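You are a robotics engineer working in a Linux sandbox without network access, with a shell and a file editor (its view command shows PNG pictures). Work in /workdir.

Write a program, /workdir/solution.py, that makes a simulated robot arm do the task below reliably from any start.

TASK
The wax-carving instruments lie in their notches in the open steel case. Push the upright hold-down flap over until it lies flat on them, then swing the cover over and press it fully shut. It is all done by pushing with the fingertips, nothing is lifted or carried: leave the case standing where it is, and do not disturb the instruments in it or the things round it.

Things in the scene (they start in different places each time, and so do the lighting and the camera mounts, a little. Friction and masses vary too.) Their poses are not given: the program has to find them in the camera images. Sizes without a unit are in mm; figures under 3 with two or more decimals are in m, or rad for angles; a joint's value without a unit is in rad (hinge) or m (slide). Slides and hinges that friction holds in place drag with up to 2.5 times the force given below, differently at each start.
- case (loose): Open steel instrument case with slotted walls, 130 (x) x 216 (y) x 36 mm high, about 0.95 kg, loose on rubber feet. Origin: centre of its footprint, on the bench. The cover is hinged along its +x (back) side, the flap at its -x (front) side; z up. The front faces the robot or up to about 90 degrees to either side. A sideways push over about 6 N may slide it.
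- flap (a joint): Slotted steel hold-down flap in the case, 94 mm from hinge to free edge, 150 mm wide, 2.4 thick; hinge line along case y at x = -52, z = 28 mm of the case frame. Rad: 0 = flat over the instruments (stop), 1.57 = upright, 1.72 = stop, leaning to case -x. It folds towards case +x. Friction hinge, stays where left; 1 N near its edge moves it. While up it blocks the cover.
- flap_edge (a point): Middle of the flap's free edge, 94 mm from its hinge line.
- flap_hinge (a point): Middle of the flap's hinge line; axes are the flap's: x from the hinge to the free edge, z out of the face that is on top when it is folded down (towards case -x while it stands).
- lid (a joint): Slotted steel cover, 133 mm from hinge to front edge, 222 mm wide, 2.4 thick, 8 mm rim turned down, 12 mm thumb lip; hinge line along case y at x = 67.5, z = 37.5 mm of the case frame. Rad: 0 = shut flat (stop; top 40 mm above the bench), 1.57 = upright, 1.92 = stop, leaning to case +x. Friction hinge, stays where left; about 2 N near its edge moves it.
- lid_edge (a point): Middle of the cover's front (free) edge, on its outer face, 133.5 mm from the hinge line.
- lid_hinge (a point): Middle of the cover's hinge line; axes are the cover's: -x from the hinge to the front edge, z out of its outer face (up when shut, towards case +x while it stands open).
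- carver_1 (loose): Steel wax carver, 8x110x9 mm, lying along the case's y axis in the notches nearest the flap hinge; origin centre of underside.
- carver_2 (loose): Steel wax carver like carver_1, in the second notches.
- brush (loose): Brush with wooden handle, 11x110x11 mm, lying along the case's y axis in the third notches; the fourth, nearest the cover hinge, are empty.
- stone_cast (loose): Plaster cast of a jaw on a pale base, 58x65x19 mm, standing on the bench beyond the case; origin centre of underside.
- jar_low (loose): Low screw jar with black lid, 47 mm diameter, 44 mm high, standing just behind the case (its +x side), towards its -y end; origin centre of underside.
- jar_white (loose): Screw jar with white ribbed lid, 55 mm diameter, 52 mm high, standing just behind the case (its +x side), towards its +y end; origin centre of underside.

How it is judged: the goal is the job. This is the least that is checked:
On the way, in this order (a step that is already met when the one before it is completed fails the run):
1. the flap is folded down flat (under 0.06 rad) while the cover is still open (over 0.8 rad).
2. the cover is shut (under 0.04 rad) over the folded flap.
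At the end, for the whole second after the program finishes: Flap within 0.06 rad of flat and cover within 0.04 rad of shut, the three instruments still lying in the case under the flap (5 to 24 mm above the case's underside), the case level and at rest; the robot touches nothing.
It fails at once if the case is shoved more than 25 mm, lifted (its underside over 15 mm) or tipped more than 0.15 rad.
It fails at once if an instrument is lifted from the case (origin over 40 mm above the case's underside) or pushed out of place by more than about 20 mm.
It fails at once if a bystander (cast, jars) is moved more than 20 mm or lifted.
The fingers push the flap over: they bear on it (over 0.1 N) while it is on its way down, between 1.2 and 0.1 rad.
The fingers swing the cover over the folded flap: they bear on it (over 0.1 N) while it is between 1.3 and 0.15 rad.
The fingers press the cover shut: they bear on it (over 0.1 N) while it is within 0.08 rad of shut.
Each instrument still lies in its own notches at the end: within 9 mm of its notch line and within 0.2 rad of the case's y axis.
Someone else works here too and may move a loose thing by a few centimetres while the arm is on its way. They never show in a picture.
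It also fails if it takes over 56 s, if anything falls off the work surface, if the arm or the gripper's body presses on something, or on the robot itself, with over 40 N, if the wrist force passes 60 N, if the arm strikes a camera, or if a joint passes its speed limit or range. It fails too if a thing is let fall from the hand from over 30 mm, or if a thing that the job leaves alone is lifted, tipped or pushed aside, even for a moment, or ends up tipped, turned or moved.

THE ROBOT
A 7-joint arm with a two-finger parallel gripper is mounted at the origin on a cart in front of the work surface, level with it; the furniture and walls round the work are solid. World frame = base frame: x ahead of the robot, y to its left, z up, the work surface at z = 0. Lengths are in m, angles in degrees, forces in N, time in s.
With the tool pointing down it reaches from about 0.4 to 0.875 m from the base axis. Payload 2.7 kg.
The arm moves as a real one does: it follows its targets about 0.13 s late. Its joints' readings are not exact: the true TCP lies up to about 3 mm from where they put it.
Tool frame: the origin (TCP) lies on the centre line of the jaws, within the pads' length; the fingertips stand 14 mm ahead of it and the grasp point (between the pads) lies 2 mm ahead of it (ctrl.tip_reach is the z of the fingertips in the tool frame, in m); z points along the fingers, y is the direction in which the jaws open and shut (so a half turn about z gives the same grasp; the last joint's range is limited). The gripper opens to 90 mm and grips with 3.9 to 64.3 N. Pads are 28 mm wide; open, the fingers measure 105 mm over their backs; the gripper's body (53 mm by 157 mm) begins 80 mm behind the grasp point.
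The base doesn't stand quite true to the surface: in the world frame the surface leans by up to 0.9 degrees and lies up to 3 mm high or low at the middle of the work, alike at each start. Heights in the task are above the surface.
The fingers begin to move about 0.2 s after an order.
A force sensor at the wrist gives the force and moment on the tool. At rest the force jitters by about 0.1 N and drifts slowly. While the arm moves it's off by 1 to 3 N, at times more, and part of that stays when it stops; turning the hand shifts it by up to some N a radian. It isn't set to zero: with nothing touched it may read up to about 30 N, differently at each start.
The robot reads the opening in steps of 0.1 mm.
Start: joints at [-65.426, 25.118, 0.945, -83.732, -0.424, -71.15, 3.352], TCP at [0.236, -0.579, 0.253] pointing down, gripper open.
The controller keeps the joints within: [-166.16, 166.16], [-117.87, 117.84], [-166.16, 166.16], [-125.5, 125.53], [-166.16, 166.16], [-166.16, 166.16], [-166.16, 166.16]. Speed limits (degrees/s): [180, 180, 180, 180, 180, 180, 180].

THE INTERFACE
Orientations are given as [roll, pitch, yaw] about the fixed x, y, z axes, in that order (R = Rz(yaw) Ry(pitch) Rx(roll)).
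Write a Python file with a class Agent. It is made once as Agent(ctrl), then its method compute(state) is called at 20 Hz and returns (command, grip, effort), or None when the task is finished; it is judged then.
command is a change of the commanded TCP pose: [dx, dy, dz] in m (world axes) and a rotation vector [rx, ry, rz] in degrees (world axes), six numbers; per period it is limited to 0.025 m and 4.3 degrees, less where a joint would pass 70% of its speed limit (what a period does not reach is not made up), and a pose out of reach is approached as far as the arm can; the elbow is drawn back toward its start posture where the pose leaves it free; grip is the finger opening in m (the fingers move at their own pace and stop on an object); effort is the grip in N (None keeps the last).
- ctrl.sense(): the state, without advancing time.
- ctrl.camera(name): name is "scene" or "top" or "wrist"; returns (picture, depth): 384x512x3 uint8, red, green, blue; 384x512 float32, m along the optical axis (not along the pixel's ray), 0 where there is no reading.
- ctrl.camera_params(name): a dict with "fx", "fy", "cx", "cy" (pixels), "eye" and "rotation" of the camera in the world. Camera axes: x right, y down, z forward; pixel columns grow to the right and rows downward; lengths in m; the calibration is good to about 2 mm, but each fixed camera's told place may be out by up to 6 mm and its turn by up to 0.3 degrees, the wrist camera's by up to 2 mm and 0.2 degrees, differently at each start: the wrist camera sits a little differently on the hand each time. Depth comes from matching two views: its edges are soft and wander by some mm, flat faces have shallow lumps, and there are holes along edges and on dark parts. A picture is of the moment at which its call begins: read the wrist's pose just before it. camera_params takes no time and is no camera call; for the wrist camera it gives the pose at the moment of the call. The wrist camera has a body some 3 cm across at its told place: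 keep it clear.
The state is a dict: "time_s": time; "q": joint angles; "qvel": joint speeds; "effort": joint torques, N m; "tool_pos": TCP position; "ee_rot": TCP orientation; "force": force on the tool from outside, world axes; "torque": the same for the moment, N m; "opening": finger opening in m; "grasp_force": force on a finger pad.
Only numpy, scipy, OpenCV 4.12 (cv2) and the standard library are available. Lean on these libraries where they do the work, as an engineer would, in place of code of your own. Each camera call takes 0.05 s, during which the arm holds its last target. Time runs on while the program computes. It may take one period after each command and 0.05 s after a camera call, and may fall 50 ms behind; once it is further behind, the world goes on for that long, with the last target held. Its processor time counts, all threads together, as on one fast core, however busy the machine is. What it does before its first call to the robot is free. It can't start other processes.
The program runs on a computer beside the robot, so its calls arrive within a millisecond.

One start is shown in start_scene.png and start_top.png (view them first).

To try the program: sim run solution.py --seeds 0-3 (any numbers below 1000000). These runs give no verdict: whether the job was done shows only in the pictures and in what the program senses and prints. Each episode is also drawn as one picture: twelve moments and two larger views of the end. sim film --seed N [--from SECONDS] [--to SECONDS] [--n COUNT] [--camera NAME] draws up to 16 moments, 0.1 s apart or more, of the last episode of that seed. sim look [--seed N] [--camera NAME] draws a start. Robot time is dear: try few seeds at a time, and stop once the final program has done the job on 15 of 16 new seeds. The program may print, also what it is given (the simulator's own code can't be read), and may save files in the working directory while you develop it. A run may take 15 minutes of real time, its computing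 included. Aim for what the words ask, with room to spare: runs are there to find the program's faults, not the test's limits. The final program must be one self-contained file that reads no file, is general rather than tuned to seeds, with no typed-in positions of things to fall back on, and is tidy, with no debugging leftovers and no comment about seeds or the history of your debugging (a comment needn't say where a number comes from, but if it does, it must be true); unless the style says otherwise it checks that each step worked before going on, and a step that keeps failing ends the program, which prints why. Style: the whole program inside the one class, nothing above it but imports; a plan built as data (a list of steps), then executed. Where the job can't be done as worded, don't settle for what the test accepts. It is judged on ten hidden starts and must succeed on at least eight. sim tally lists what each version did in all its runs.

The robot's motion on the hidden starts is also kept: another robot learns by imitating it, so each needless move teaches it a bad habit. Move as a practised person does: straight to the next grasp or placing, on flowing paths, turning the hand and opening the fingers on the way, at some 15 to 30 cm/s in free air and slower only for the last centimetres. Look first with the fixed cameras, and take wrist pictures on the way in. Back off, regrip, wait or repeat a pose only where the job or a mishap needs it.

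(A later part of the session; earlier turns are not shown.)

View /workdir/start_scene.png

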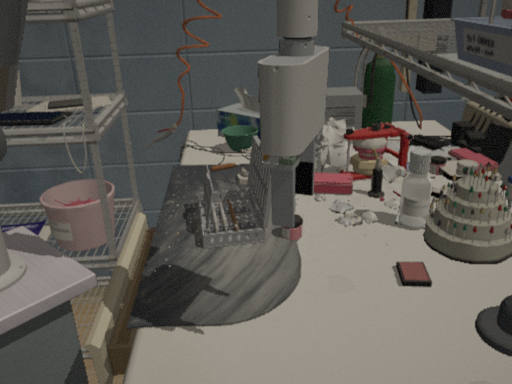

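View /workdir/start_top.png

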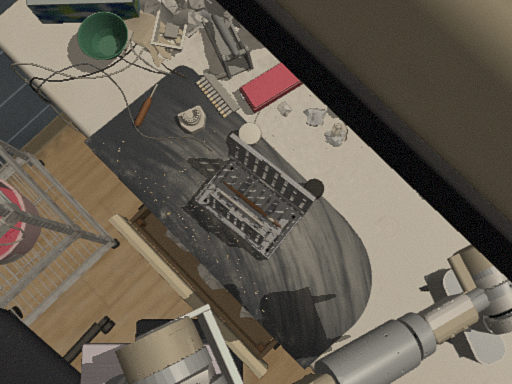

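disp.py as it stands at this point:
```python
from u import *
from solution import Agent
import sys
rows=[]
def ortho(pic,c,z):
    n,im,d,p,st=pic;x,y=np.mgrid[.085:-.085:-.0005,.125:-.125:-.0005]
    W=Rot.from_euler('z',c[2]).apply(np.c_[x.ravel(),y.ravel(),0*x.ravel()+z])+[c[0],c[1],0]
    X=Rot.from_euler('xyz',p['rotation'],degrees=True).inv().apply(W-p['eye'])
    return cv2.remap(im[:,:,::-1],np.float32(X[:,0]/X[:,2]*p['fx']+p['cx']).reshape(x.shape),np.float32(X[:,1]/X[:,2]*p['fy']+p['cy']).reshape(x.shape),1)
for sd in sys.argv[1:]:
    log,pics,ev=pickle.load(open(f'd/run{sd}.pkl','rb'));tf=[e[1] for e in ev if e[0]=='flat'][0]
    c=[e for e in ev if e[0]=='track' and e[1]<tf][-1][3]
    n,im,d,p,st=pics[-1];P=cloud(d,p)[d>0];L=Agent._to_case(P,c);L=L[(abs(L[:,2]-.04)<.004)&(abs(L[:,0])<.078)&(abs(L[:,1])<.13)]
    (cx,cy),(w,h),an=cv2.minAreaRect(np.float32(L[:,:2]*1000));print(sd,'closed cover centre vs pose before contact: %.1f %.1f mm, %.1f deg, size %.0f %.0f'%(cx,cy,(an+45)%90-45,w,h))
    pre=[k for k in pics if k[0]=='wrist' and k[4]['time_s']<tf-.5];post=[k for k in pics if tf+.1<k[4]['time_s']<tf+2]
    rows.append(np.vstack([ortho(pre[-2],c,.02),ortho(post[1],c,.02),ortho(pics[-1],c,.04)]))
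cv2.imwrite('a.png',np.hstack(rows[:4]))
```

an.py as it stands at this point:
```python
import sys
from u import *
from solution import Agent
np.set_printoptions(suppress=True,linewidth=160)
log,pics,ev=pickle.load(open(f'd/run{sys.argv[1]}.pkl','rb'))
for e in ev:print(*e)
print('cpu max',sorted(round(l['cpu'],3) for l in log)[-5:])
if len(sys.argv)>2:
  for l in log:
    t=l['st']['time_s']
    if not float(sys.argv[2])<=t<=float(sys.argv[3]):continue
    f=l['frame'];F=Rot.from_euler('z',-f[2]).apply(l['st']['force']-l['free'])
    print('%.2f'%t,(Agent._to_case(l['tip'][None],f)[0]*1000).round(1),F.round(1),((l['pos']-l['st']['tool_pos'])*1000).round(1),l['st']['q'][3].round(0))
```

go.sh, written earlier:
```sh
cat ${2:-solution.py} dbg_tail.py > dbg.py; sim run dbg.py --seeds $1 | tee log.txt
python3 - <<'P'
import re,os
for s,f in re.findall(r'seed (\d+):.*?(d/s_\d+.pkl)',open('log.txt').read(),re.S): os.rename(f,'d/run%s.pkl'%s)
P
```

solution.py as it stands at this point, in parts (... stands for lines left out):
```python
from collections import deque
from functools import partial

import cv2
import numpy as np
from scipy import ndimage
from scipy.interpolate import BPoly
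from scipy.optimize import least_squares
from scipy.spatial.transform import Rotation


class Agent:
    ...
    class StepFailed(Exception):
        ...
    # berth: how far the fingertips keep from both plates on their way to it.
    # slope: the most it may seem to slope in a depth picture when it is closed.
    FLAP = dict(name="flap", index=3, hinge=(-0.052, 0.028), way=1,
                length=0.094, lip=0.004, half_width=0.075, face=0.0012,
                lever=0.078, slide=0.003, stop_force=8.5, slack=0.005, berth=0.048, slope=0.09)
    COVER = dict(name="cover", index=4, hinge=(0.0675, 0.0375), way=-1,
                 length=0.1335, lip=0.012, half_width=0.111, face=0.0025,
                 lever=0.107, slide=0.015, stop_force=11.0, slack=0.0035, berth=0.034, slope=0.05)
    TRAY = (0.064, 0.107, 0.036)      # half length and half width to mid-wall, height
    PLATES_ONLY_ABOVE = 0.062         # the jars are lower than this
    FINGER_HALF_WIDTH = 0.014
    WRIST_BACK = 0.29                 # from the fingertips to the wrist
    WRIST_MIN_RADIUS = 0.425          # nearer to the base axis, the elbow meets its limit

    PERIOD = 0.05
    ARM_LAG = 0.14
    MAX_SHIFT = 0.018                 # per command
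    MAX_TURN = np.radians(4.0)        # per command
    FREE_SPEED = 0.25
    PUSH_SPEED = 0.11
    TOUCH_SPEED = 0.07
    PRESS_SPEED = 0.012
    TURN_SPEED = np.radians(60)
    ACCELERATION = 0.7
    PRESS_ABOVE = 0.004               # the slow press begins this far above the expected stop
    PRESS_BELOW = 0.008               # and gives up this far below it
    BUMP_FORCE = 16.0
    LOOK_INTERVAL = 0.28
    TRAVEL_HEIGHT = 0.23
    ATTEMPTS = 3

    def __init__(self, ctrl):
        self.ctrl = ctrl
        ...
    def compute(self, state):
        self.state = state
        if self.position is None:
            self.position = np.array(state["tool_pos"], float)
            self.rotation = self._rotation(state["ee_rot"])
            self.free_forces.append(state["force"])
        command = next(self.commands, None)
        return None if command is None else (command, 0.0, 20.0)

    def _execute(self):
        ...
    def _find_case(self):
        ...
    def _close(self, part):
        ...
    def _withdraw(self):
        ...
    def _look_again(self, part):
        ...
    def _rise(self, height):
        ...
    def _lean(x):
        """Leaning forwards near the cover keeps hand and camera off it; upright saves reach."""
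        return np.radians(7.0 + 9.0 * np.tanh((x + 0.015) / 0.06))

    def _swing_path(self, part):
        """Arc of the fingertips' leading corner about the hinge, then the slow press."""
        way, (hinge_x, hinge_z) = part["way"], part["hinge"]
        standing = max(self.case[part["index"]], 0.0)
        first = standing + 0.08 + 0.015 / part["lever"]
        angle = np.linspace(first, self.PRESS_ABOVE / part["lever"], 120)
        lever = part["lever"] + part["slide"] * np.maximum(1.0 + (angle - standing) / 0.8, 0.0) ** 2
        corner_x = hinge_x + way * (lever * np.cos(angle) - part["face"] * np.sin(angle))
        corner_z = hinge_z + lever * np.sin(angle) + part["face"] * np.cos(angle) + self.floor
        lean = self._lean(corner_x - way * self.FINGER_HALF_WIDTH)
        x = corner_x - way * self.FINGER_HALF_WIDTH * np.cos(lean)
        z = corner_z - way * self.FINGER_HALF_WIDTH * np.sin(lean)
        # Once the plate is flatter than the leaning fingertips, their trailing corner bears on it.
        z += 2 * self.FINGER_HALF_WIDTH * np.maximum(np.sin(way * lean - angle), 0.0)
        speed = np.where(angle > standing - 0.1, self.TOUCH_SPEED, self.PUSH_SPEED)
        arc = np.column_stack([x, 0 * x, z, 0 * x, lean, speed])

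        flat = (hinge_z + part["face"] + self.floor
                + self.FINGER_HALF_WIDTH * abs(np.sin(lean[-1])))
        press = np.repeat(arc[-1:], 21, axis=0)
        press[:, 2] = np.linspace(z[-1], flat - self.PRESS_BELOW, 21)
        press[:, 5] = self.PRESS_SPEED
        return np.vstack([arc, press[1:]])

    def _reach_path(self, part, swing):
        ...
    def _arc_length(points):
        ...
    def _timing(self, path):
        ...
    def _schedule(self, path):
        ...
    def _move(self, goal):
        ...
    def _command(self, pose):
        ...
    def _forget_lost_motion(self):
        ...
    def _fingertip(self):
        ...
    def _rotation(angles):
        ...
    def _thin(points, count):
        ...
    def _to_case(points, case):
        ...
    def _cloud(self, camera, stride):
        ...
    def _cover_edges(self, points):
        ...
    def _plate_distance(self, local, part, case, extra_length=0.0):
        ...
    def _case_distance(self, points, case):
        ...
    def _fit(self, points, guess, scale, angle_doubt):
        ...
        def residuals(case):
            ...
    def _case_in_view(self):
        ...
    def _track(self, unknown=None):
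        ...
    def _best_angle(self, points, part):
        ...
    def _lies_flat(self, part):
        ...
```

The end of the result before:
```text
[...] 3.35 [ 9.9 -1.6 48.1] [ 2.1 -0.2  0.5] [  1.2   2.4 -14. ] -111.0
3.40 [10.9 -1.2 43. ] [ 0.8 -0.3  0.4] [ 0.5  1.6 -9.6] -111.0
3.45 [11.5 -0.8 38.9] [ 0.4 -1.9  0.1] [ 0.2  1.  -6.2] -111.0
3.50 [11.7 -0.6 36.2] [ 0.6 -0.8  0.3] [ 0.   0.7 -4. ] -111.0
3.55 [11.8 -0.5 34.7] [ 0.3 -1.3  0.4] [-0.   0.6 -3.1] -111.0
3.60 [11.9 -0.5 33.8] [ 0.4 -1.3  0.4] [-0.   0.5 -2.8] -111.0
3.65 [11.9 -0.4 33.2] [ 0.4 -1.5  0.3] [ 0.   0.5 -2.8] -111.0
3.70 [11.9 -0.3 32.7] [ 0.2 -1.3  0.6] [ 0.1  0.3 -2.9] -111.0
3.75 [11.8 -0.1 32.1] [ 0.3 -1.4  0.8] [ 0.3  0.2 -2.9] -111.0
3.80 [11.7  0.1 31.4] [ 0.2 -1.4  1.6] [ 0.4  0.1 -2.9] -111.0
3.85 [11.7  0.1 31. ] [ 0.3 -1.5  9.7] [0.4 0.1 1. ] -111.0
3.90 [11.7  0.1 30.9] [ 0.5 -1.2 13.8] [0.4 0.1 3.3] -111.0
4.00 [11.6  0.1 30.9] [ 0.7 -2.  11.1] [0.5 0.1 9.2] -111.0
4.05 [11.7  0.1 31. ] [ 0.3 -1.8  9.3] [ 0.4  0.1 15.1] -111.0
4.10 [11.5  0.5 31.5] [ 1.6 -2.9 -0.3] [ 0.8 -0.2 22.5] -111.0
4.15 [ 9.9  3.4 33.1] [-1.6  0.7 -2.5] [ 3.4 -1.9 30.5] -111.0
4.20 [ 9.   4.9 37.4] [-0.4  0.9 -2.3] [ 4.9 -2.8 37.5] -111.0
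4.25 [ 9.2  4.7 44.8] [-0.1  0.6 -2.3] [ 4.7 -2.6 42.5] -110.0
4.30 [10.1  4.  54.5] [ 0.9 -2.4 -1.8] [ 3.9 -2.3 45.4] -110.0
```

```bash
cd /workdir; cat > fl.py <<'E'
import subprocess,sys,cv2,re,numpy as np
sd=sys.argv[1];t0=float(sys.argv[2]);dt=float(sys.argv[3]);F=[]
for k in range(int(sys.argv[4])):
    a=t0+2*k*dt
    o=subprocess.run(f'sim film --seed {sd} --from {a:.2f} --to {a+dt:.2f} --n 2'.split(),capture_output=True,text=True).stdout
    im=cv2.imread(re.search(r'/workdir\S+png',o)[0]);F+=[im[:450,:600],im[:450,600:]]
np.save('fr.npy',F)
C=[cv2.resize(f[140:300,220:400],None,fx=2.7,fy=2.7,interpolation=cv2.INTER_CUBIC) for f in F]
D=[cv2.resize(cv2.convertScaleAbs(cv2.absdiff(f,g),alpha=4)[140:300,220:400],None,fx=2.7,fy=2.7) for f,g in zip(F,[F[0]]+F)]
cv2.imwrite('a.png',np.vstack([np.hstack(D[i:i+4]) for i in range(0,len(D),4)]))
E
python3 fl.py 115 6.1 0.2 6
```

View /workdir/a.png

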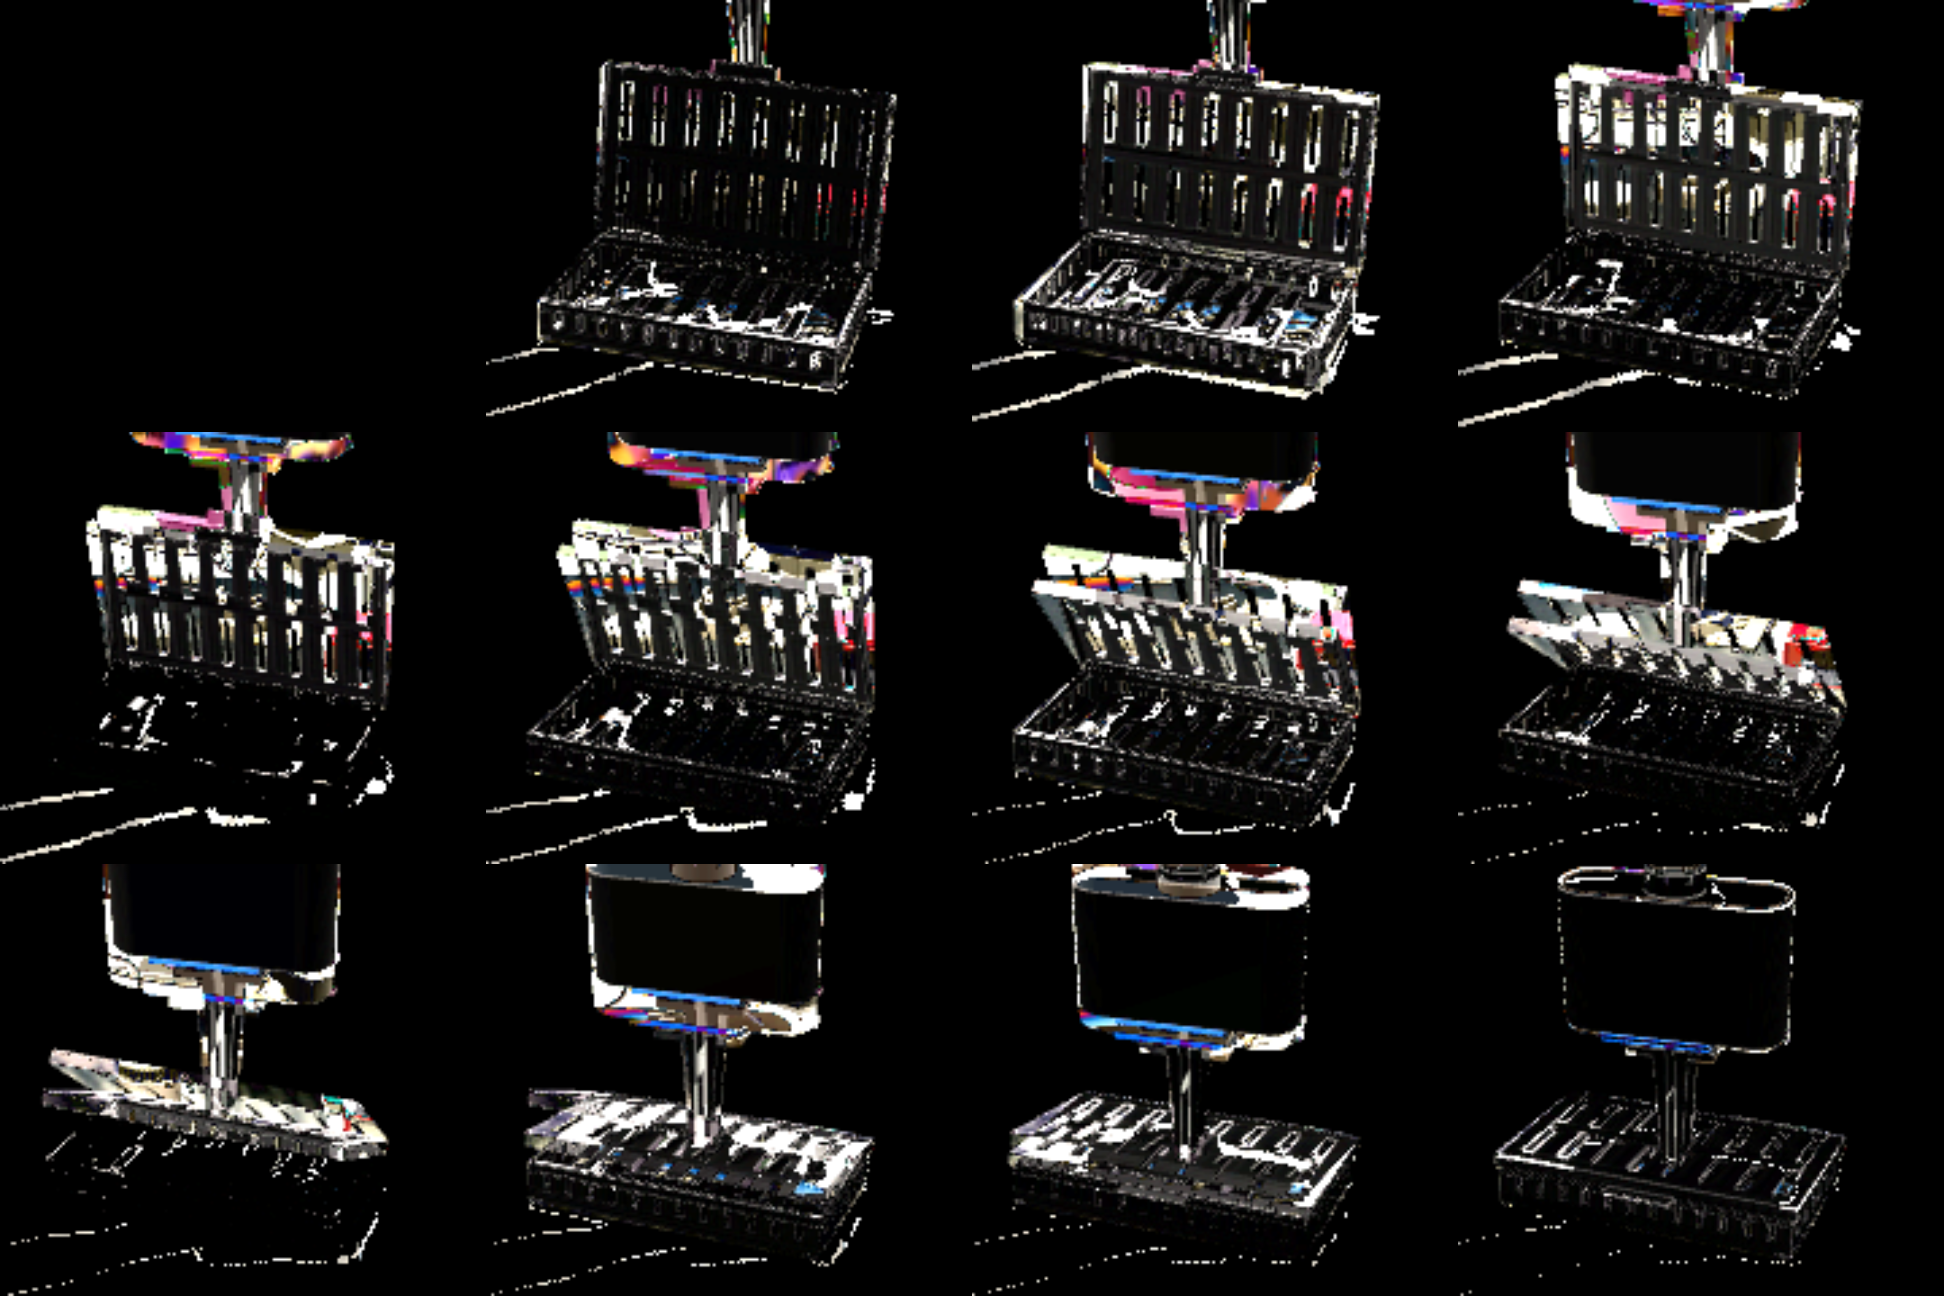

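```bash
cd /workdir; cp solution.py v11.py; python3 - <<'E'
s=open('solution.py').read()
def rep(a,b):
    global s
    assert s.count(a)==1,(a,s.count(a));s=s.replace(a,b)
rep("""        lever = part["lever"] + part["slide"] * np.maximum(1.0 + (angle - standing) / 0.8, 0.0) ** 2
""","""        slide = np.interp(standing - angle, self.SLIDE_ANGLES, self.SLIDE_LEFT)
        slide = signal.savgol_filter(slide, 15, 1)
        lever = part["lever"] + part["slide"] * slide
""")
rep("from scipy import ndimage","from scipy import ndimage, signal")
rep("    TRAY =","""    # The share of the slide still to come, by the angle through which the plate has turned.
    SLIDE_ANGLES = (-0.3, 0.15, 0.5, 1.1)
    SLIDE_LEFT = (1.9, 0.55, 0.27, 0.0)
    TRAY =""")
rep("lever=0.107, slide=0.015","lever=0.095, slide=0.024")
rep("TOUCH_SPEED = 0.07","TOUCH_SPEED = 0.06")
open('solution.py','w').write(s)
E
t(){ sh go.sh $1 | grep -v -e drawn -e pkl -e printed -e '^1 run'; sim tally | tail -1; python3 disp.py $1; }; t 115;  python3 an.py 115 5.7 9.2 | grep -v -e track -e lost
```

```text
seed 115: ran (10.9 s)
  peaks (forces smoothed over 0.04 s; joint_speed as a share of its limit): {'wrist_N': 18.4, 'joint_speed': 0.24}
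    The flap is down and the cover is shut.
The program as it stands hasn't run.
115 closed cover centre vs pose before contact: -9.2 6.0 mm, -5.4 deg, size 222 140
flat 4.0 True flap [-0.0103 -0.0018] 0.0308
flat 8.7 True cover [-0.0042 -0.0013] 0.0405
flat 9.55 True cover [-0.0167  0.0002] 0.1184
cpu max [0.017, 0.017, 0.019, 0.019, 0.064]
5.70 [148.   -1.6 181. ] [ 0.4 -0.1 -0.6] [-14.   -5.5 -14.3] -94.0
5.75 [146.9  -0.7 176.7] [ 0.2 -0.1 -0.7] [-15.8  -7.5 -10.5] -95.0
5.80 [144.6   1.5 172.6] [-0.5  0.5 -0.8] [-15.4  -9.7  -6.8] -95.0
5.85 [140.5   3.  168.5] [-0.9  1.1 -1.3] [-13.7 -10.5  -3.3] -96.0
5.90 [135.6   3.3 165.2] [-1.4  0.1 -0.2] [-11.9  -9.8  -0.4] -96.0
5.95 [131.    2.9 163.1] [-1.6  0.5 -0.6] [-10.6  -8.7   1. ] -97.0
6.00 [127.    2.1 162.3] [-0.5  0.1  1. ] [-10.   -7.5   1. ] -97.0
6.05 [123.4   1.4 162.3] [-0.2 -0.2  0.5] [-9.7 -6.6  0.2] -97.0
6.10 [120.1   0.8 162.5] [ 0.  -0.2  1.1] [-9.6 -5.8 -0.8] -98.0
6.15 [116.9   0.4 162.6] [1.  0.  0.4] [-9.4 -5.3 -1.8] -98.0
6.20 [113.8   0.1 162.5] [0.1 0.6 0.3] [-9.3 -4.9 -2.7] -98.0
6.25 [110.7  -0.1 162.1] [0.4 0.2 0.4] [-9.1 -4.6 -3.4] -98.0
6.30 [107.6  -0.2 161.5] [-0.   0.2  1.2] [-8.9 -4.4 -4. ] -99.0
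6.35 [104.6  -0.3 160.8] [-0.1  0.   0.7] [-8.7 -4.2 -4.5] -99.0
6.40 [102.6  -0.3 160.2] [4.3 1.9 6.5] [-9.2 -4.4 -5.2] -99.0
6.45 [101.6  -0.5 160.3] [5.  1.7 7.5] [-10.9  -5.1  -6.6] -99.0
6.50 [100.1  -0.8 160.2] [4.9 0.7 9.1] [-12.1  -5.4  -7.7] -99.0
6.55 [ 98.   -1.6 159.9] [ 5.4 -0.5  9.8] [-14.   -5.6  -9.1] -100.0
6.60 [ 95.3  -1.8 159. ] [5.7 0.  9.7] [-16.1  -6.5 -10.2] -100.0
6.65 [ 92.2  -1.7 157.6] [5.  0.3 9.8] [-17.9  -7.5 -10.8] -100.0
6.70 [ 88.5  -1.6 155.9] [4.4 1.4 8.4] [-19.2  -8.3 -10.7] -101.0
6.75 [ 84.   -1.5 153.8] [4.3 0.7 7.3] [-19.7  -8.7 -10.6] -101.0
6.80 [ 78.9  -1.4 151.7] [ 3.9 -0.4  6.8] [-19.6  -8.7 -10.6] -101.0
6.85 [ 73.4  -1.2 149.6] [ 4.  -0.1  6.3] [-19.   -8.6 -10.8] -102.0
6.90 [ 67.9  -1.1 147.3] [ 3.9 -0.1  6. ] [-18.4  -8.4 -11.1] -102.0
6.95 [ 62.5  -1.  145. ] [3.6 0.4 5.3] [-17.8  -8.2 -11.5] -103.0
7.00 [ 57.3  -0.9 142.6] [ 3.4 -0.4  4.9] [-17.3  -8.1 -12. ] -103.0
7.05 [ 52.3  -0.7 140.1] [3.  0.2 4.5] [-16.8  -8.  -12.5] -103.0
7.10 [ 47.5  -0.5 137.5] [ 2.3 -0.4  3.9] [-16.2  -8.  -13.3] -104.0
7.15 [ 42.9  -0.3 135.2] [ 4.3 -0.5  6. ] [-15.8  -8.  -14.5] -104.0
7.20 [ 38.2  -0.2 132.9] [3.9 1.  5.5] [-15.1  -7.7 -16. ] -104.0
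7.25 [ 33.8  -0.1 130.7] [4.  1.4 5.7] [-14.4  -7.5 -17.8] -105.0
7.30 [ 29.4  -0.2 128.1] [3.4 1.1 5.6] [-13.7  -7.  -19.4] -105.0
7.35 [ 24.9  -0.6 124.8] [2.3 2.3 5.1] [-12.8  -6.1 -20.6] -105.0
7.40 [ 20.3  -1.  121.1] [3.3 2.4 6.8] [-11.7  -5.  -21.3] -106.0
7.45 [ 15.8  -1.5 117. ] [2.1 2.6 6.1] [-10.6  -3.9 -21.8] -106.0
7.50 [ 11.4  -1.9 112.6] [2.1 2.4 6.1] [ -9.4  -2.9 -22.1] -106.0
7.55 [  7.6  -2.2 108.1] [2.  2.7 7. ] [ -8.6  -2.1 -22.4] -106.0
7.60 [  4.   -2.4 103.4] [1.6 2.3 7.5] [ -7.8  -1.4 -22.7] -107.0
7.65 [ 0.7 -2.6 98.7] [1.2 2.3 6.3] [ -6.9  -0.8 -23. ] -107.0
7.70 [-2.3 -2.6 93.9] [-0.3  3.2  5.5] [ -6.   -0.3 -23.4] -107.0
7.75 [-5.2 -2.6 89. ] [-0.   2.9  6.4] [ -5.    0.3 -23.7] -107.0
7.80 [-7.8 -2.6 84. ] [-1.1  2.8  5.9] [ -3.9   0.9 -24. ] -108.0
7.85 [-10.2  -2.6  78.8] [-0.4  3.1  6. ] [ -2.8   1.4 -24.2] -108.0
7.90 [-12.2  -2.6  73.6] [-1.1  2.3  6.3] [ -1.7   2.  -24. ] -108.0
7.95 [-14.   -2.5  68.2] [-1.4  1.7  5.9] [ -0.4   2.6 -22. ] -108.0
8.00 [-15.5  -2.5  62.8] [-1.3  1.9  6.1] [  0.8   3.2 -18.4] -109.0
8.05 [-16.7  -2.3  57.8] [-2.7  2.1  5. ] [  2.    3.6 -14. ] -109.0
8.10 [-17.6  -2.2  53.7] [-2.9  1.8  5. ] [  2.8   3.9 -10.5] -109.0
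8.15 [-17.7  -2.3  50.6] [-3.1  0.8  4.8] [ 2.9  4.  -8. ] -109.0
8.20 [-17.4  -2.5  48.5] [-3.3  0.6  4.4] [ 2.4  4.1 -6.5] -109.0
8.25 [-16.8  -2.7  47. ] [-3.6 -0.6  5. ] [ 1.8  3.9 -5.6] -109.0
8.30 [-16.2  -2.5  45.8] [-3.2 -1.1  5.2] [ 1.4  3.5 -5. ] -109.0
8.35 [-15.7  -2.2  44.8] [-3.1 -0.6  4.7] [ 1.   3.  -4.6] -109.0
8.40 [-15.2  -1.9  43.9] [-3.7 -0.4  5.6] [ 0.7  2.5 -4.3] -109.0
8.45 [-14.8  -1.8  43. ] [-3.3 -1.3  5.2] [ 0.5  2.2 -4. ] -109.0
8.50 [-14.5  -1.7  42.2] [-4.  -1.3  5.4] [ 0.2  2.  -3.8] -109.0
8.55 [-14.4  -1.7  41.5] [-3.7 -1.2  4.8] [ 0.1  1.9 -3.7] -109.0
8.60 [-14.3  -1.7  40.8] [-5.2 -0.7 10.2] [ 0.   1.8 -3.6] -109.0
8.65 [-14.4  -1.6  40.6] [-5.4  0.8 16.8] [0.1 1.9 1. ] -109.0
8.70 [-14.5  -1.6  40.5] [-5.1  1.3 19. ] [0.2 1.9 2.2] -109.0
8.80 [-14.5  -1.6  40.5] [-5.1  1.2 17.3] [0.3 1.9 8.9] -109.0
8.85 [-14.5  -1.5  40.5] [-4.7  1.  16.8] [ 0.3  1.8 15.1] -109.0
8.90 [-14.8  -1.1  40.9] [-0.8 -3.5  2.2] [ 0.8  1.6 22.6] -109.0
8.95 [-15.3   1.4  42.5] [-0.3 -0.6  0.2] [ 2.3 -0.4 30.6] -109.0
9.00 [-15.7   4.2  46.5] [-0.   0.3 -0.4] [ 3.8 -2.6 37.8] -109.0
9.05 [-15.4   5.   53.7] [ 0.6  0.2 -0.6] [ 3.9 -3.3 41. ] -109.0
9.10 [-14.8   4.5  62.9] [-0.3 -0.3 -0.8] [ 3.2 -3.3 40.2] -108.0
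9.15 [-14.1   4.1  73.2] [ 0.3 -0.9 -0.1] [ 2.4 -3.2 36.7] -108.0
9.20 [-13.4   3.7  83.5] [0.7 0.5 0.2] [ 1.7 -3.2 31.5] -107.0
```

```bash
cd /workdir; sim tally | tail -2 | head -1; python3 fl.py 115 6.3 0.1 12; cat > fl2.py <<'E'
import numpy as np,cv2,sys
F=np.load('fr.npy');G=[cv2.cvtColor(f,cv2.COLOR_BGR2GRAY) for f in F]
cv2.imwrite('a.png',np.hstack([cv2.resize(F[i][140:300,220:400],None,fx=3.6,fy=3.6,interpolation=cv2.INTER_CUBIC) for i in(0,3,6)]))
P=np.float32([[246,258],[290,264],[345,273],[358,254]])[:,None]
for i,g in enumerate(G):
    q,_,_=cv2.calcOpticalFlowPyrLK(G[0],g,P,None,winSize=(13,13),maxLevel=1);print('%.1f'%(float(sys.argv[1])+.1*i),*(q-P)[:,0].round(1))
E
python3 fl2.py 6.3
```

View /workdir/a.png

```text
version 13, dbg.py: 1 runs, on seeds 115; peak wrist force 18 N, highest fall 0 mm, largest shift of a thing to be left alone 22 mm
6.3 [0. 0.] [0. 0.] [0. 0.] [0. 0.]
6.4 [-0.2 -0. ] [-0.3  0.1] [-0.1  0.3] [-0. -0.]
6.5 [-1.3  0.3] [1.4 1. ] [-1.9  1. ] [-0.5  0.7]
6.6 [-3.3  0.5] [0.9 2. ] [-4.8  2.5] [-1.1  2.6]
6.7 [-5.2  1.2] [-1.9  2.9] [-8.   3.9] [-1.9  4.3]
6.8 [-6.4  1.5] [-0.5  4.1] [-7.6  0.2] [-2.9  6.7]
6.9 [-6.4  1.5] [18.3  8. ] [-7.5  0.3] [-2.8  7.2]
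7.0 [-6.4  1.5] [25.6  9.5] [-7.5  0.2] [-2.8  7.3]
7.1 [-6.4  1.5] [28.2  9.9] [-7.6  0.5] [-2.9  7.6]
7.2 [-6.4  1.5] [38.7 11.8] [-7.3  0.5] [-2.7  6.6]
7.3 [-6.3  1.4] [43.1 12.7] [-6.5 -0.4] [-2.6  6.3]
7.4 [-6.  -0.2] [54.7 -0.8] [-5.9 -0.4] [-2.4  7.1]
7.5 [-6.1  0.1] [69.6 43.9] [-5.7 -1.7] [-2.3  6.8]
7.6 [-6.  -0.3] [69.3 53.8] [-5.  -4.1] [-2.2  6.3]
7.7 [-6.  -0.3] [69.5 48.9] [-4.9 -4.2] [-2.2  6.4]
7.8 [-6.  -0.3] [69.8 44.9] [-5.  -3.7] [-2.2  6.4]
7.9 [-5.9 -0.3] [69.6 42.3] [-4.9 -3.4] [-2.2  6.3]
8.0 [-5.9 -0.3] [69.6 43.7] [-6.  -1.9] [-1.4  0.6]
8.1 [-5.8 -0.3] [70.1 29. ] [-6.  -5.6] [-2.1  5.3]
8.2 [-3.9 -6. ] [68.9 31. ] [-6.3 -3. ] [-2.2  6.4]
8.3 [-5.2 -6.2] [69.5 44.3] [-6.5 -1. ] [-2.3  6.9]
8.4 [-5.3  0.7] [45.6  8.6] [-7.1  0.8] [-2.7  7.4]
8.5 [-5.2  0.6] [45.1  9.8] [-7.5  1.9] [-2.6  7.6]
8.6 [-5.4  0.9] [43.8 10.3] [-7.7  2.8] [-2.6  7.6]
```

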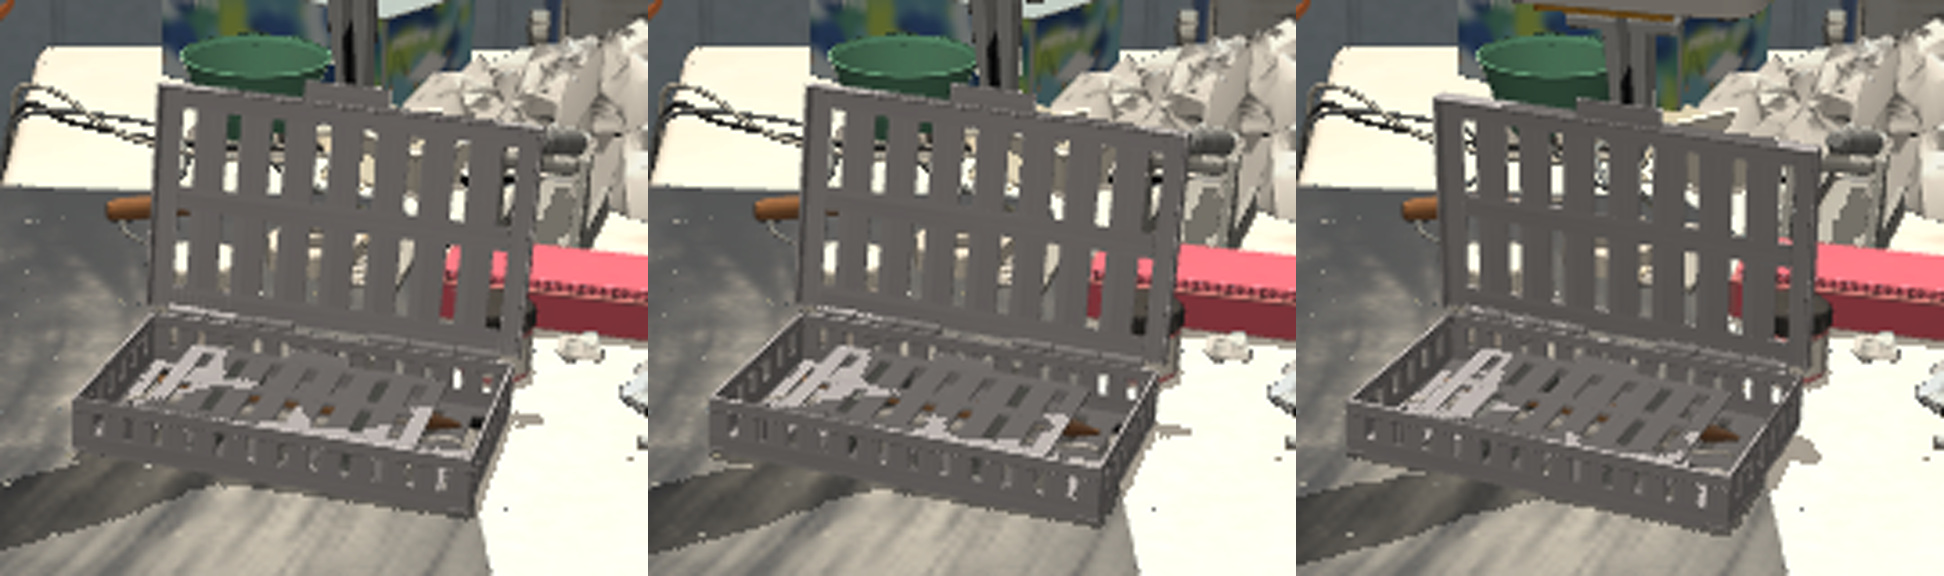

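```bash
cd /workdir; cp v11.py solution.py; python3 - <<'E'
s=open('solution.py').read()
def rep(a,b):
    global s
    assert s.count(a)==1,(a,s.count(a));s=s.replace(a,b)
rep("np.radians(7.0 + 9.0 * np.tanh((x + 0.015) / 0.06))","np.radians(12.0 + 18.0 * np.tanh((x - 0.02) / 0.1))")
rep("np.radians(12.0 + 18.0 * np.tanh((x - 0.02) / 0.1))","np.radians(np.interp(x, [-0.09, 0.02, 0.09], [-1.0, 12.0, 26.0]))")
rep("BUMP_FORCE = 16.0","BUMP_FORCE = 25.0")
open('solution.py','w').write(s)
E
cat > t.sh <<'E'
sh go.sh $1 | grep -v -e drawn -e pkl -e printed -e ' run$'; sim tally | grep dbg | tail -1; python3 disp.py $2
E
sh t.sh 115 115;  python3 an.py 115 6.1 8.8 | grep -v -e track -e lost
```

```text
seed 115: ran (10.75 s)
  peaks (forces smoothed over 0.04 s; joint_speed as a share of its limit): {'wrist_N': 16.65, 'joint_speed': 0.24}
    The flap is down and the cover is shut.
version 14, dbg.py: 1 runs, on seeds 115; peak wrist force 17 N, highest fall 0 mm, largest shift of a thing to be left alone 11 mm
115 closed cover centre vs pose before contact: -5.2 4.3 mm, -2.8 deg, size 222 142
flat 3.95 True flap [-0.0103 -0.0018] 0.0308
flat 8.55 True cover [-0.0158 -0.0001] 0.0402
flat 9.4 True cover [-0.0161  0.0004] 0.1182
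cpu max [0.01, 0.012, 0.013, 0.013, 0.051]
6.10 [109.3  -0.7 163.6] [-0.5  0.   1. ] [-12.1  -5.6  -0.7] -104.0
6.15 [105.6  -1.3 163.9] [0.6 0.3 0.2] [-12.1  -5.   -1.6] -104.0
6.20 [102.5  -1.1 164.2] [3.1 3.5 4.7] [-12.3  -5.3  -2.5] -104.0
6.25 [100.4  -0.5 164.9] [4.7 2.9 5.8] [-13.2  -6.4  -4. ] -104.0
6.30 [ 97.6  -0.5 165.2] [4.3 2.1 7.8] [-14.6  -7.1  -5.6] -104.0
6.35 [ 94.3  -1.1 165.1] [3.6 0.8 8.2] [-16.4  -7.5  -7.1] -105.0
6.40 [ 90.8  -1.7 165. ] [4.6 1.5 9.4] [-18.   -7.6  -8.8] -105.0
6.45 [ 85.6  -2.9 164.1] [ 3.7  2.3 12.4] [-18.4  -6.5  -9.9] -105.0
6.50 [ 80.   -3.1 162.5] [2.5 1.8 9.4] [-17.9  -6.  -10.5] -105.0
6.55 [ 74.3  -3.2 160.8] [2.7 1.6 8.2] [-17.4  -5.6 -11.1] -105.0
6.60 [ 68.8  -3.3 159.2] [3.3 1.4 7.5] [-16.9  -5.3 -12. ] -105.0
6.65 [ 63.6  -3.2 157.7] [2.3 1.8 7. ] [-16.5  -5.1 -13.1] -105.0
6.70 [ 58.6  -3.1 156.4] [1.8 3.8 4.2] [-16.2  -5.2 -14.5] -105.0
6.75 [ 53.8  -3.2 155. ] [2.2 3.1 3.5] [-16.2  -5.1 -16. ] -105.0
6.80 [ 49.   -3.5 153. ] [2.2 1.1 4.5] [-16.2  -4.7 -17. ] -105.0
6.85 [ 44.1  -3.7 150.5] [2.5 0.8 4.4] [-15.9  -4.4 -17.7] -105.0
6.90 [ 39.3  -3.9 147.8] [3.1 0.6 5.3] [-15.7  -4.1 -18.3] -105.0
6.95 [ 34.7  -4.  145. ] [2.9 1.  5.3] [-15.6  -3.9 -18.8] -105.0
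7.00 [ 30.1  -4.1 141.9] [2.7 0.3 5.3] [-15.4  -3.7 -19.2] -105.0
7.05 [ 25.5  -4.1 138.6] [2.2 0.9 5.5] [-15.1  -3.5 -19.6] -105.0
7.10 [ 21.1  -4.1 135.2] [1.5 0.1 5.2] [-14.7  -3.3 -20. ] -105.0
7.15 [ 16.5  -3.8 131.6] [ 2.2 -1.4  6.3] [-13.9  -3.1 -20.5] -105.0
7.20 [ 11.6  -3.4 128. ] [ 1.8 -1.7  6. ] [-12.6  -2.9 -21.1] -106.0
7.25 [  6.9  -3.2 124.2] [ 1.3 -1.2  6.3] [-11.4  -2.4 -21.8] -106.0
7.30 [  2.8  -3.  120.2] [ 0.7 -1.1  5.8] [-10.4  -2.1 -22.3] -106.0
7.35 [ -1.1  -2.9 115.9] [-0.3  0.2  5. ] [ -9.4  -1.8 -22.7] -106.0
7.40 [ -4.7  -2.7 111.5] [0.7 0.6 6.8] [ -8.5  -1.5 -23.1] -107.0
7.45 [ -8.2  -2.7 107. ] [-0.6  0.5  6.3] [ -7.6  -1.1 -23.5] -107.0
7.50 [-11.4  -2.7 102.3] [-0.2  0.3  5.9] [ -6.7  -0.6 -23.9] -107.0
7.55 [-14.3  -2.6  97.4] [-0.1  0.9  6.6] [ -5.7  -0.2 -24.2] -107.0
7.60 [-17.   -2.5  92.5] [-0.4  0.7  6.8] [ -4.8   0.3 -24.5] -108.0
7.65 [-19.5  -2.5  87.4] [-0.7  0.8  5.6] [ -3.8   0.7 -24.8] -108.0
7.70 [-21.6  -2.5  82.1] [-2.1  2.   4.9] [ -2.9   1.2 -24.9] -108.0
7.75 [-23.4  -2.5  76.4] [-1.7  1.4  5.5] [ -2.2   1.7 -24.5] -108.0
7.80 [-24.7  -2.5  70.3] [-2.5  1.1  4.9] [ -1.4   2.  -22.8] -109.0
7.85 [-25.6  -2.2  64. ] [-1.9  1.1  4.9] [ -0.7   2.  -19.1] -109.0
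7.90 [-26.3  -1.9  57.9] [-2.4 -0.5  4.7] [ -0.    2.1 -14.1] -109.0
7.95 [-26.7  -1.7  52.7] [-2.1 -2.   4. ] [ 0.4  2.1 -9.4] -109.0
8.00 [-26.7  -1.4  48.8] [-1.6 -1.9  4.3] [ 0.5  1.9 -6.1] -109.0
8.05 [-26.6  -1.2  46.3] [-2.3 -1.8  3.8] [ 0.5  1.6 -4.2] -109.0
8.10 [-26.4  -1.   44.9] [-2.4 -1.8  4.2] [ 0.4  1.3 -3.4] -109.0
8.15 [-26.3  -0.9  44. ] [-2.5 -1.8  4.3] [ 0.4  1.2 -3.2] -109.0
8.20 [-26.2  -0.8  43.4] [-2.6 -1.2  4.1] [ 0.3  1.1 -3.1] -109.0
8.25 [-26.2  -0.8  42.8] [-2.9 -1.5  4.3] [ 0.3  1.  -3.2] -109.0
8.30 [-26.2  -0.8  42.3] [-2.8 -1.7  4.5] [ 0.3  1.  -3.2] -109.0
8.35 [-26.2  -0.8  41.7] [-2.7 -1.3  4.1] [ 0.3  1.  -3.2] -110.0
8.40 [-26.2  -0.8  41. ] [-3.  -1.   4.8] [ 0.3  1.  -3.1] -110.0
8.45 [-26.2  -0.8  40.5] [-3.2 -0.7  9.4] [ 0.3  1.  -3.2] -110.0
8.50 [-26.2  -0.8  40.3] [-3.3  1.  15.7] [0.3 1.1 1. ] -110.0
8.55 [-26.2  -0.9  40.2] [-3.5  1.7 17.8] [0.3 1.1 2.1] -110.0
8.65 [-26.3  -0.8  40.3] [-2.8  1.  16.1] [0.4 1.1 8.9] -110.0
8.70 [-26.3  -0.8  40.3] [-2.5  0.8 15.6] [ 0.4  1.1 15. ] -110.0
8.75 [-26.4  -0.6  40.6] [ 0.4 -4.   2.8] [ 0.6  0.9 22.6] -110.0
8.80 [-27.    2.3  42.2] [ 0.2  0.2 -1. ] [ 2.4 -1.2 30.6] -110.0
```

```bash
cd /workdir; cp solution.py v14.py; sed -i 's/lever=0.107, slide=0.015/lever=0.118, slide=0.002/' solution.py; sh t.sh 115 115;  python3 an.py 115 6.1 8.4 | grep -v -e track -e lost
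```

```text
seed 115: ran (10.9 s)
  peaks (forces smoothed over 0.04 s; joint_speed as a share of its limit): {'wrist_N': 17.07, 'joint_speed': 0.24}
    The flap is down and the cover is shut.
version 15, dbg.py: 1 runs, on seeds 115; peak wrist force 17 N, highest fall 0 mm, largest shift of a thing to be left alone 19 mm
115 closed cover centre vs pose before contact: -9.1 -0.4 mm, -4.4 deg, size 222 136
flat 3.95 True flap [-0.0103 -0.0018] 0.0308
flat 8.7 True cover [-0.0169  0.    ] 0.0398
flat 9.55 True cover [-0.0169  0.0006] 0.1184
cpu max [0.011, 0.012, 0.012, 0.014, 0.049]
6.10 [111.5  -0.1 158.3] [-0.3  0.   0.9] [-12.7  -6.6   3.2] -104.0
6.15 [107.4  -0.4 159.5] [0.8 0.3 0.2] [-12.3  -6.    2.2] -104.0
6.20 [103.8  -0.1 160.7] [2.3 3.8 1.8] [-12.2  -6.3   1.3] -104.0
6.25 [101.    0.6 161.8] [3.4 3.3 2.3] [-12.4  -7.2   0.3] -104.0
6.30 [ 97.8   0.4 162.7] [3.9 0.7 0.5] [-13.6  -7.6  -0.7] -104.0
6.35 [ 93.7  -0.5 163. ] [ 2.8 -1.6 -0.4] [-15.   -7.4  -1.5] -105.0
6.40 [ 89.6  -0.9 163.4] [ 4.7 -0.1  0.1] [-16.2  -7.5  -2.5] -105.0
6.45 [ 83.5  -1.6 163.1] [3.1 0.7 4.1] [-15.8  -6.6  -3.1] -105.0
6.50 [ 77.5  -1.6 162.5] [2.7 0.7 7.7] [-15.2  -6.2  -3.8] -105.0
6.55 [ 71.7  -1.5 161.8] [ 3.2 -0.5  9.1] [-14.7  -6.1  -4.6] -105.0
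6.60 [ 65.7  -0.9 160.6] [ 3.5 -0.8  7.8] [-13.7  -6.2  -5. ] -105.0
6.65 [ 59.8  -0.6 159.2] [ 2.4 -0.4  7.6] [-13.   -6.2  -5.5] -105.0
6.70 [ 54.3  -0.3 158. ] [1.7 1.3 6.3] [-12.5  -6.2  -6.5] -105.0
6.75 [ 48.9  -0.1 156.8] [2.2 0.6 4.1] [-12.   -6.2  -7.7] -105.0
6.80 [ 43.7   0.1 155.7] [ 2.9 -0.1  1. ] [-11.6  -6.2  -9.1] -105.0
6.85 [ 38.9   0.1 154.7] [ 4.1 -0.7 -0.6] [-11.6  -6.2 -10.9] -105.0
6.90 [ 34.2  -0.6 153.5] [ 4.7 -2.5 -0.3] [-11.9  -5.6 -12.7] -105.0
6.95 [ 29.4  -1.2 151.8] [ 3.7 -0.9  3. ] [-12.   -5.  -14.1] -105.0
7.00 [ 24.7  -1.1 149.7] [3.2 0.5 3.8] [-11.7  -5.  -15.3] -105.0
7.05 [ 20.6  -1.2 147.6] [3.1 2.8 3.9] [-12.1  -5.1 -16.6] -105.0
7.10 [ 17.2  -2.  145.1] [3.1 1.9 4. ] [-13.1  -4.7 -17.8] -105.0
7.15 [ 13.1  -2.4 141.7] [3.3 0.1 5.8] [-13.2  -4.3 -18.3] -105.0
7.20 [  8.2  -2.2 137.7] [ 2.6 -0.5  6. ] [-12.2  -4.  -18.3] -105.0
7.25 [  3.4  -1.8 133.3] [ 2.2 -0.5  5.9] [-11.   -3.7 -18.1] -105.0
7.30 [ -0.9  -1.6 129.1] [ 1.5 -0.7  5.5] [-10.1  -3.6 -18.1] -105.0
7.35 [ -5.1  -1.3 124.8] [0.5 0.7 4.7] [ -9.2  -3.3 -18.4] -106.0
7.40 [ -8.9  -1.2 120.6] [1.5 1.1 6.5] [ -8.4  -3.1 -18.8] -106.0
7.45 [-12.6  -1.  116.3] [0.4 1.1 6.2] [ -7.6  -2.8 -19.2] -106.0
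7.50 [-16.   -1.  111.8] [0.7 1.  5.8] [ -6.8  -2.5 -19.6] -107.0
7.55 [-19.3  -0.9 107.2] [0.7 1.6 6.5] [ -6.   -2.1 -19.9] -107.0
7.60 [-22.4  -0.8 102.5] [0.6 1.3 6.7] [ -5.2  -1.8 -20.3] -107.0
7.65 [-25.1  -0.8  97.6] [0.4 1.6 5.5] [ -4.5  -1.4 -20.5] -107.0
7.70 [-27.3  -0.9  92.4] [-1.   2.3  4.6] [ -4.1  -1.1 -20.5] -108.0
7.75 [-29.3  -0.9  87. ] [-0.7  1.8  5.4] [ -3.6  -0.9 -20.4] -108.0
7.80 [-31.1  -0.9  81.4] [-1.6  1.4  4.9] [ -3.1  -0.6 -20.3] -108.0
7.85 [-32.6  -0.8  75.9] [-0.9  1.6  5.1] [ -2.6  -0.4 -20.1] -108.0
7.90 [-34.   -0.8  70.3] [-1.5  0.7  5.3] [ -2.   -0.2 -19.8] -109.0
7.95 [-35.1  -0.7  64.7] [-1.6 -0.2  4.9] [ -1.2   0.1 -18.2] -109.0
8.00 [-36.1  -0.5  59.1] [-1.4  0.   5.2] [ -0.5   0.4 -14.9] -109.0
8.05 [-36.8  -0.4  53.8] [-2.7 -0.   4.2] [  0.2   0.6 -10.4] -109.0
8.10 [-37.3  -0.4  49.4] [-2.6 -0.7  4. ] [ 0.6  0.8 -6.6] -110.0
8.15 [-37.6  -0.3  46.4] [-2.5 -0.9  3.8] [ 0.9  0.9 -4.1] -110.0
8.20 [-37.7  -0.3  44.6] [-2.5  0.1  3.5] [ 1.   0.9 -3. ] -110.0
8.25 [-37.7  -0.3  43.6] [-2.7  0.1  4.1] [ 1.   0.9 -2.6] -110.0
8.30 [-37.6  -0.3  43.1] [-2.5  0.2  4.3] [ 0.9  0.8 -2.6] -110.0
8.35 [-37.5  -0.4  42.6] [-2.4  0.7  4. ] [ 0.8  0.8 -2.8] -110.0
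8.40 [-37.4  -0.5  42.1] [-2.6  0.9  4.7] [ 0.6  0.8 -2.9] -110.0
```

```bash
cd /workdir; cp v14.py solution.py; python3 - <<'E'
s=open('solution.py').read()
def rep(a,b):
    global s
    assert s.count(a)==1,(a,s.count(a));s=s.replace(a,b)
rep("(command, 0.0, 20.0)","(command, self.OPENING, self.GRIP_FORCE)")
rep("    WRIST_BACK =","    OPENING = 0.03\n    GRIP_FORCE = 20.0\n    WRIST_BACK =")
rep("""speed = np.where(angle > standing - 0.1, self.TOUCH_SPEED, self.PUSH_SPEED)""","""speed = np.interp(standing - angle, [-0.25, -0.1, 0.1, 0.4],
                          [self.PUSH_SPEED, self.TOUCH_SPEED, self.TOUCH_SPEED, self.PUSH_SPEED])""")
rep("TOUCH_SPEED = 0.07","TOUCH_SPEED = 0.05")
open('solution.py','w').write(s)
E
sh t.sh 115 115;  python3 an.py 115 6.1 9.3 | grep -v -e track -e lost
```

```text
seed 115: ran (11.1 s)
  peaks (forces smoothed over 0.04 s; joint_speed as a share of its limit): {'wrist_N': 14.76, 'joint_speed': 0.24}
    The flap is down and the cover is shut.
version 16, dbg.py: 1 runs, on seeds 115; peak wrist force 15 N, highest fall 0 mm, largest shift of a thing to be left alone 2 mm
115 closed cover centre vs pose before contact: -2.7 0.9 mm, -0.0 deg, size 221 144
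flat 4.05 True flap [-0.0009 -0.0022] 0.0309
flat 8.9 True cover [-0.0158 -0.0002] 0.0402
flat 9.75 True cover [-0.0157  0.0003] 0.1183
cpu max [0.01, 0.011, 0.013, 0.014, 0.044]
6.10 [116.1   1.  162.9] [-0.  -0.3  0.9] [-9.3 -5.9  1.5] -103.0
6.15 [112.8   0.1 163.5] [ 1.1 -0.   0.3] [-9.  -4.8  0.6] -103.0
6.20 [110.   -0.7 164. ] [0.2 0.5 0.2] [-9.  -4.  -0.3] -103.0
6.25 [107.3  -1.2 164.4] [0.5 0.1 0.3] [-9.1 -3.5 -1. ] -104.0
6.30 [104.6  -1.5 164.5] [ 0.3 -0.2  1.1] [-9.  -3.1 -1.6] -104.0
6.35 [102.5  -1.  164.7] [2.7 1.7 3.9] [-9.1 -3.7 -2.2] -104.0
6.40 [101.1  -0.4 165.2] [4.9 2.8 5.5] [-9.8 -4.7 -3.2] -104.0
6.45 [ 99.5  -0.1 165.6] [4.8 2.7 6.7] [-10.3  -5.3  -4. ] -104.0
6.50 [ 97.4  -0.3 165.7] [4.3 2.1 7.2] [-10.6  -5.2  -4.7] -104.0
6.55 [ 95.   -0.8 165.6] [4.6 1.3 8.3] [-10.8  -4.9  -5.3] -104.0
6.60 [ 92.6  -1.2 165.4] [5.5 1.2 9.1] [-11.3  -4.7  -6. ] -105.0
6.65 [ 89.9  -1.8 165.3] [4.5 1.5 9.4] [-11.8  -4.3  -6.8] -105.0
6.70 [ 86.5  -2.3 164.6] [ 3.6  3.3 10.1] [-11.9  -3.7  -7.2] -105.0
6.75 [ 83.   -2.6 163.7] [3.6 2.  8.9] [-12.   -3.5  -7.6] -105.0
6.80 [ 79.5  -2.8 162.6] [3.4 0.7 8.3] [-12.3  -3.5  -8. ] -105.0
6.85 [ 75.8  -2.9 161.5] [3.6 0.3 7.7] [-12.7  -3.6  -8.6] -105.0
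6.90 [ 72.   -2.8 160.3] [3.8 0.3 7.3] [-13.2  -3.9  -9.4] -105.0
6.95 [ 68.   -2.6 159.1] [3.6 1.3 6.1] [-13.8  -4.4 -10.5] -105.0
7.00 [ 63.9  -2.3 157.9] [3.6 1.2 5. ] [-14.4  -5.  -11.9] -105.0
7.05 [ 59.7  -2.2 156.8] [3.4 2.3 4.1] [-14.8  -5.4 -13.4] -105.0
7.10 [ 55.3  -2.3 155.5] [2.8 2.1 3.8] [-15.1  -5.5 -15. ] -105.0
7.15 [ 50.8  -2.6 153.8] [3.8 0.7 4.5] [-15.3  -5.3 -16.2] -105.0
7.20 [ 46.1  -3.  151.7] [3.7 1.2 4.4] [-15.4  -4.9 -17.2] -105.0
7.25 [ 41.6  -3.4 149.3] [4.1 0.6 5.3] [-15.6  -4.5 -18. ] -105.0
7.30 [ 37.   -3.7 146.6] [ 3.4 -0.2  5.2] [-15.5  -4.2 -18.6] -105.0
7.35 [ 32.3  -3.9 143.6] [2.3 0.8 4.5] [-15.3  -3.9 -19. ] -105.0
7.40 [ 27.6  -4.  140.5] [3.4 0.9 6.5] [-15.1  -3.6 -19.5] -105.0
7.45 [ 23.1  -4.1 137.2] [2.2 0.6 6.1] [-14.8  -3.3 -19.9] -105.0
7.50 [ 18.6  -4.  133.7] [ 2.6 -0.6  5.9] [-14.2  -3.1 -20.4] -105.0
7.55 [ 13.8  -3.8 130.2] [ 2.9 -1.8  6.3] [-13.1  -2.7 -21.1] -105.0
7.60 [  9.1  -3.7 126.5] [ 2.7 -2.2  6.8] [-12.   -2.2 -21.7] -105.0
7.65 [  4.7  -3.6 122.1] [ 2.1 -1.6  5.6] [-10.9  -1.9 -21.8] -106.0
7.70 [  0.7  -3.2 117.4] [ 0.6 -0.6  4.9] [ -9.9  -1.7 -21.7] -106.0
7.75 [ -3.   -3.  112.6] [ 0.9 -0.8  5.9] [ -9.   -1.5 -21.6] -106.0
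7.80 [ -6.4  -2.7 107.6] [ 0.  -1.   5.3] [ -8.1  -1.3 -21.5] -107.0
7.85 [ -9.6  -2.4 102.5] [ 0.8 -0.6  5.4] [ -7.3  -1.1 -21.4] -107.0
7.90 [-12.5  -2.2  97.2] [ 0.1 -1.4  5.9] [ -6.4  -1.  -21.3] -107.0
7.95 [-15.   -1.9  91.8] [ 0.2 -2.3  5.4] [ -5.6  -0.8 -21. ] -107.0
8.00 [-17.3  -1.6  86.1] [ 0.3 -2.   5.9] [ -4.9  -0.8 -20.7] -108.0
8.05 [-19.2  -1.3  80.5] [-0.8 -1.6  5.1] [ -4.1  -0.7 -20.4] -108.0
8.10 [-20.9  -1.1  74.8] [-0.9 -2.   5.2] [ -3.4  -0.6 -20.2] -108.0
8.15 [-22.4  -0.9  69.2] [-1.1 -2.4  5.1] [ -2.6  -0.4 -19.6] -108.0
8.20 [-23.7  -0.7  63.6] [-1.  -1.   4.3] [ -1.7  -0.1 -17.4] -109.0
8.25 [-24.7  -0.6  58. ] [-1.7 -1.9  5.1] [ -0.8   0.2 -13.6] -109.0
8.30 [-25.4  -0.4  53. ] [-1.2 -3.2  4.7] [-0.2  0.4 -9.2] -109.0
8.35 [-25.8  -0.3  48.9] [-0.5 -2.7  3.5] [ 0.2  0.5 -5.8] -109.0
8.40 [-26.   -0.2  46.3] [-1.1 -2.3  4.7] [ 0.4  0.5 -3.7] -109.0
8.45 [-26.1  -0.2  44.8] [-0.8 -2.9  4.3] [ 0.5  0.5 -2.8] -109.0
8.50 [-26.1  -0.2  44. ] [-1.3 -2.1  4.6] [ 0.5  0.6 -2.6] -109.0
8.55 [-26.1  -0.3  43.4] [-1.2 -1.6  4.1] [ 0.5  0.6 -2.7] -109.0
8.60 [-26.1  -0.3  43. ] [-1.5 -1.3  4.3] [ 0.5  0.6 -2.8] -109.0
8.65 [-26.2  -0.3  42.4] [-1.5 -1.2  4. ] [ 0.5  0.6 -2.9] -109.0
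8.70 [-26.2  -0.3  41.9] [-1.4 -0.9  4.2] [ 0.5  0.6 -3. ] -109.0
8.75 [-26.2  -0.3  41.3] [-1.2 -0.9  4. ] [ 0.5  0.6 -3. ] -109.0
8.80 [-26.2  -0.3  40.7] [-1.4 -0.3  3.7] [ 0.6  0.6 -3. ] -109.0
8.85 [-26.2  -0.3  40.3] [-2.2  0.6 12.9] [0.5 0.7 1. ] -109.0
8.90 [-26.2  -0.3  40.2] [-1.9  1.3 16.2] [0.5 0.7 2.2] -109.0
9.00 [-26.2  -0.3  40.3] [-1.5  0.8 15. ] [0.6 0.7 8.9] -109.0
9.05 [-26.3  -0.3  40.3] [-1.3  0.5 14.4] [ 0.6  0.7 15.1] -109.0
9.10 [-26.4  -0.1  40.6] [ 1.1 -3.9  2.8] [ 0.7  0.6 22.6] -109.0
9.15 [-27.1   2.4  42.2] [ 1.4 -1.2 -0.2] [ 2.6 -1.3 30.7] -109.0
9.20 [-28.    5.   46.2] [ 1.2  1.  -0.9] [ 4.4 -3.2 37.9] -109.0
9.25 [-27.9   5.7  53.3] [0.9 0.4 0.1] [ 4.6 -3.7 41.1] -109.0
9.30 [-27.2   5.2  62.5] [0.7 0.4 0.3] [ 3.9 -3.7 40.5] -109.0
```

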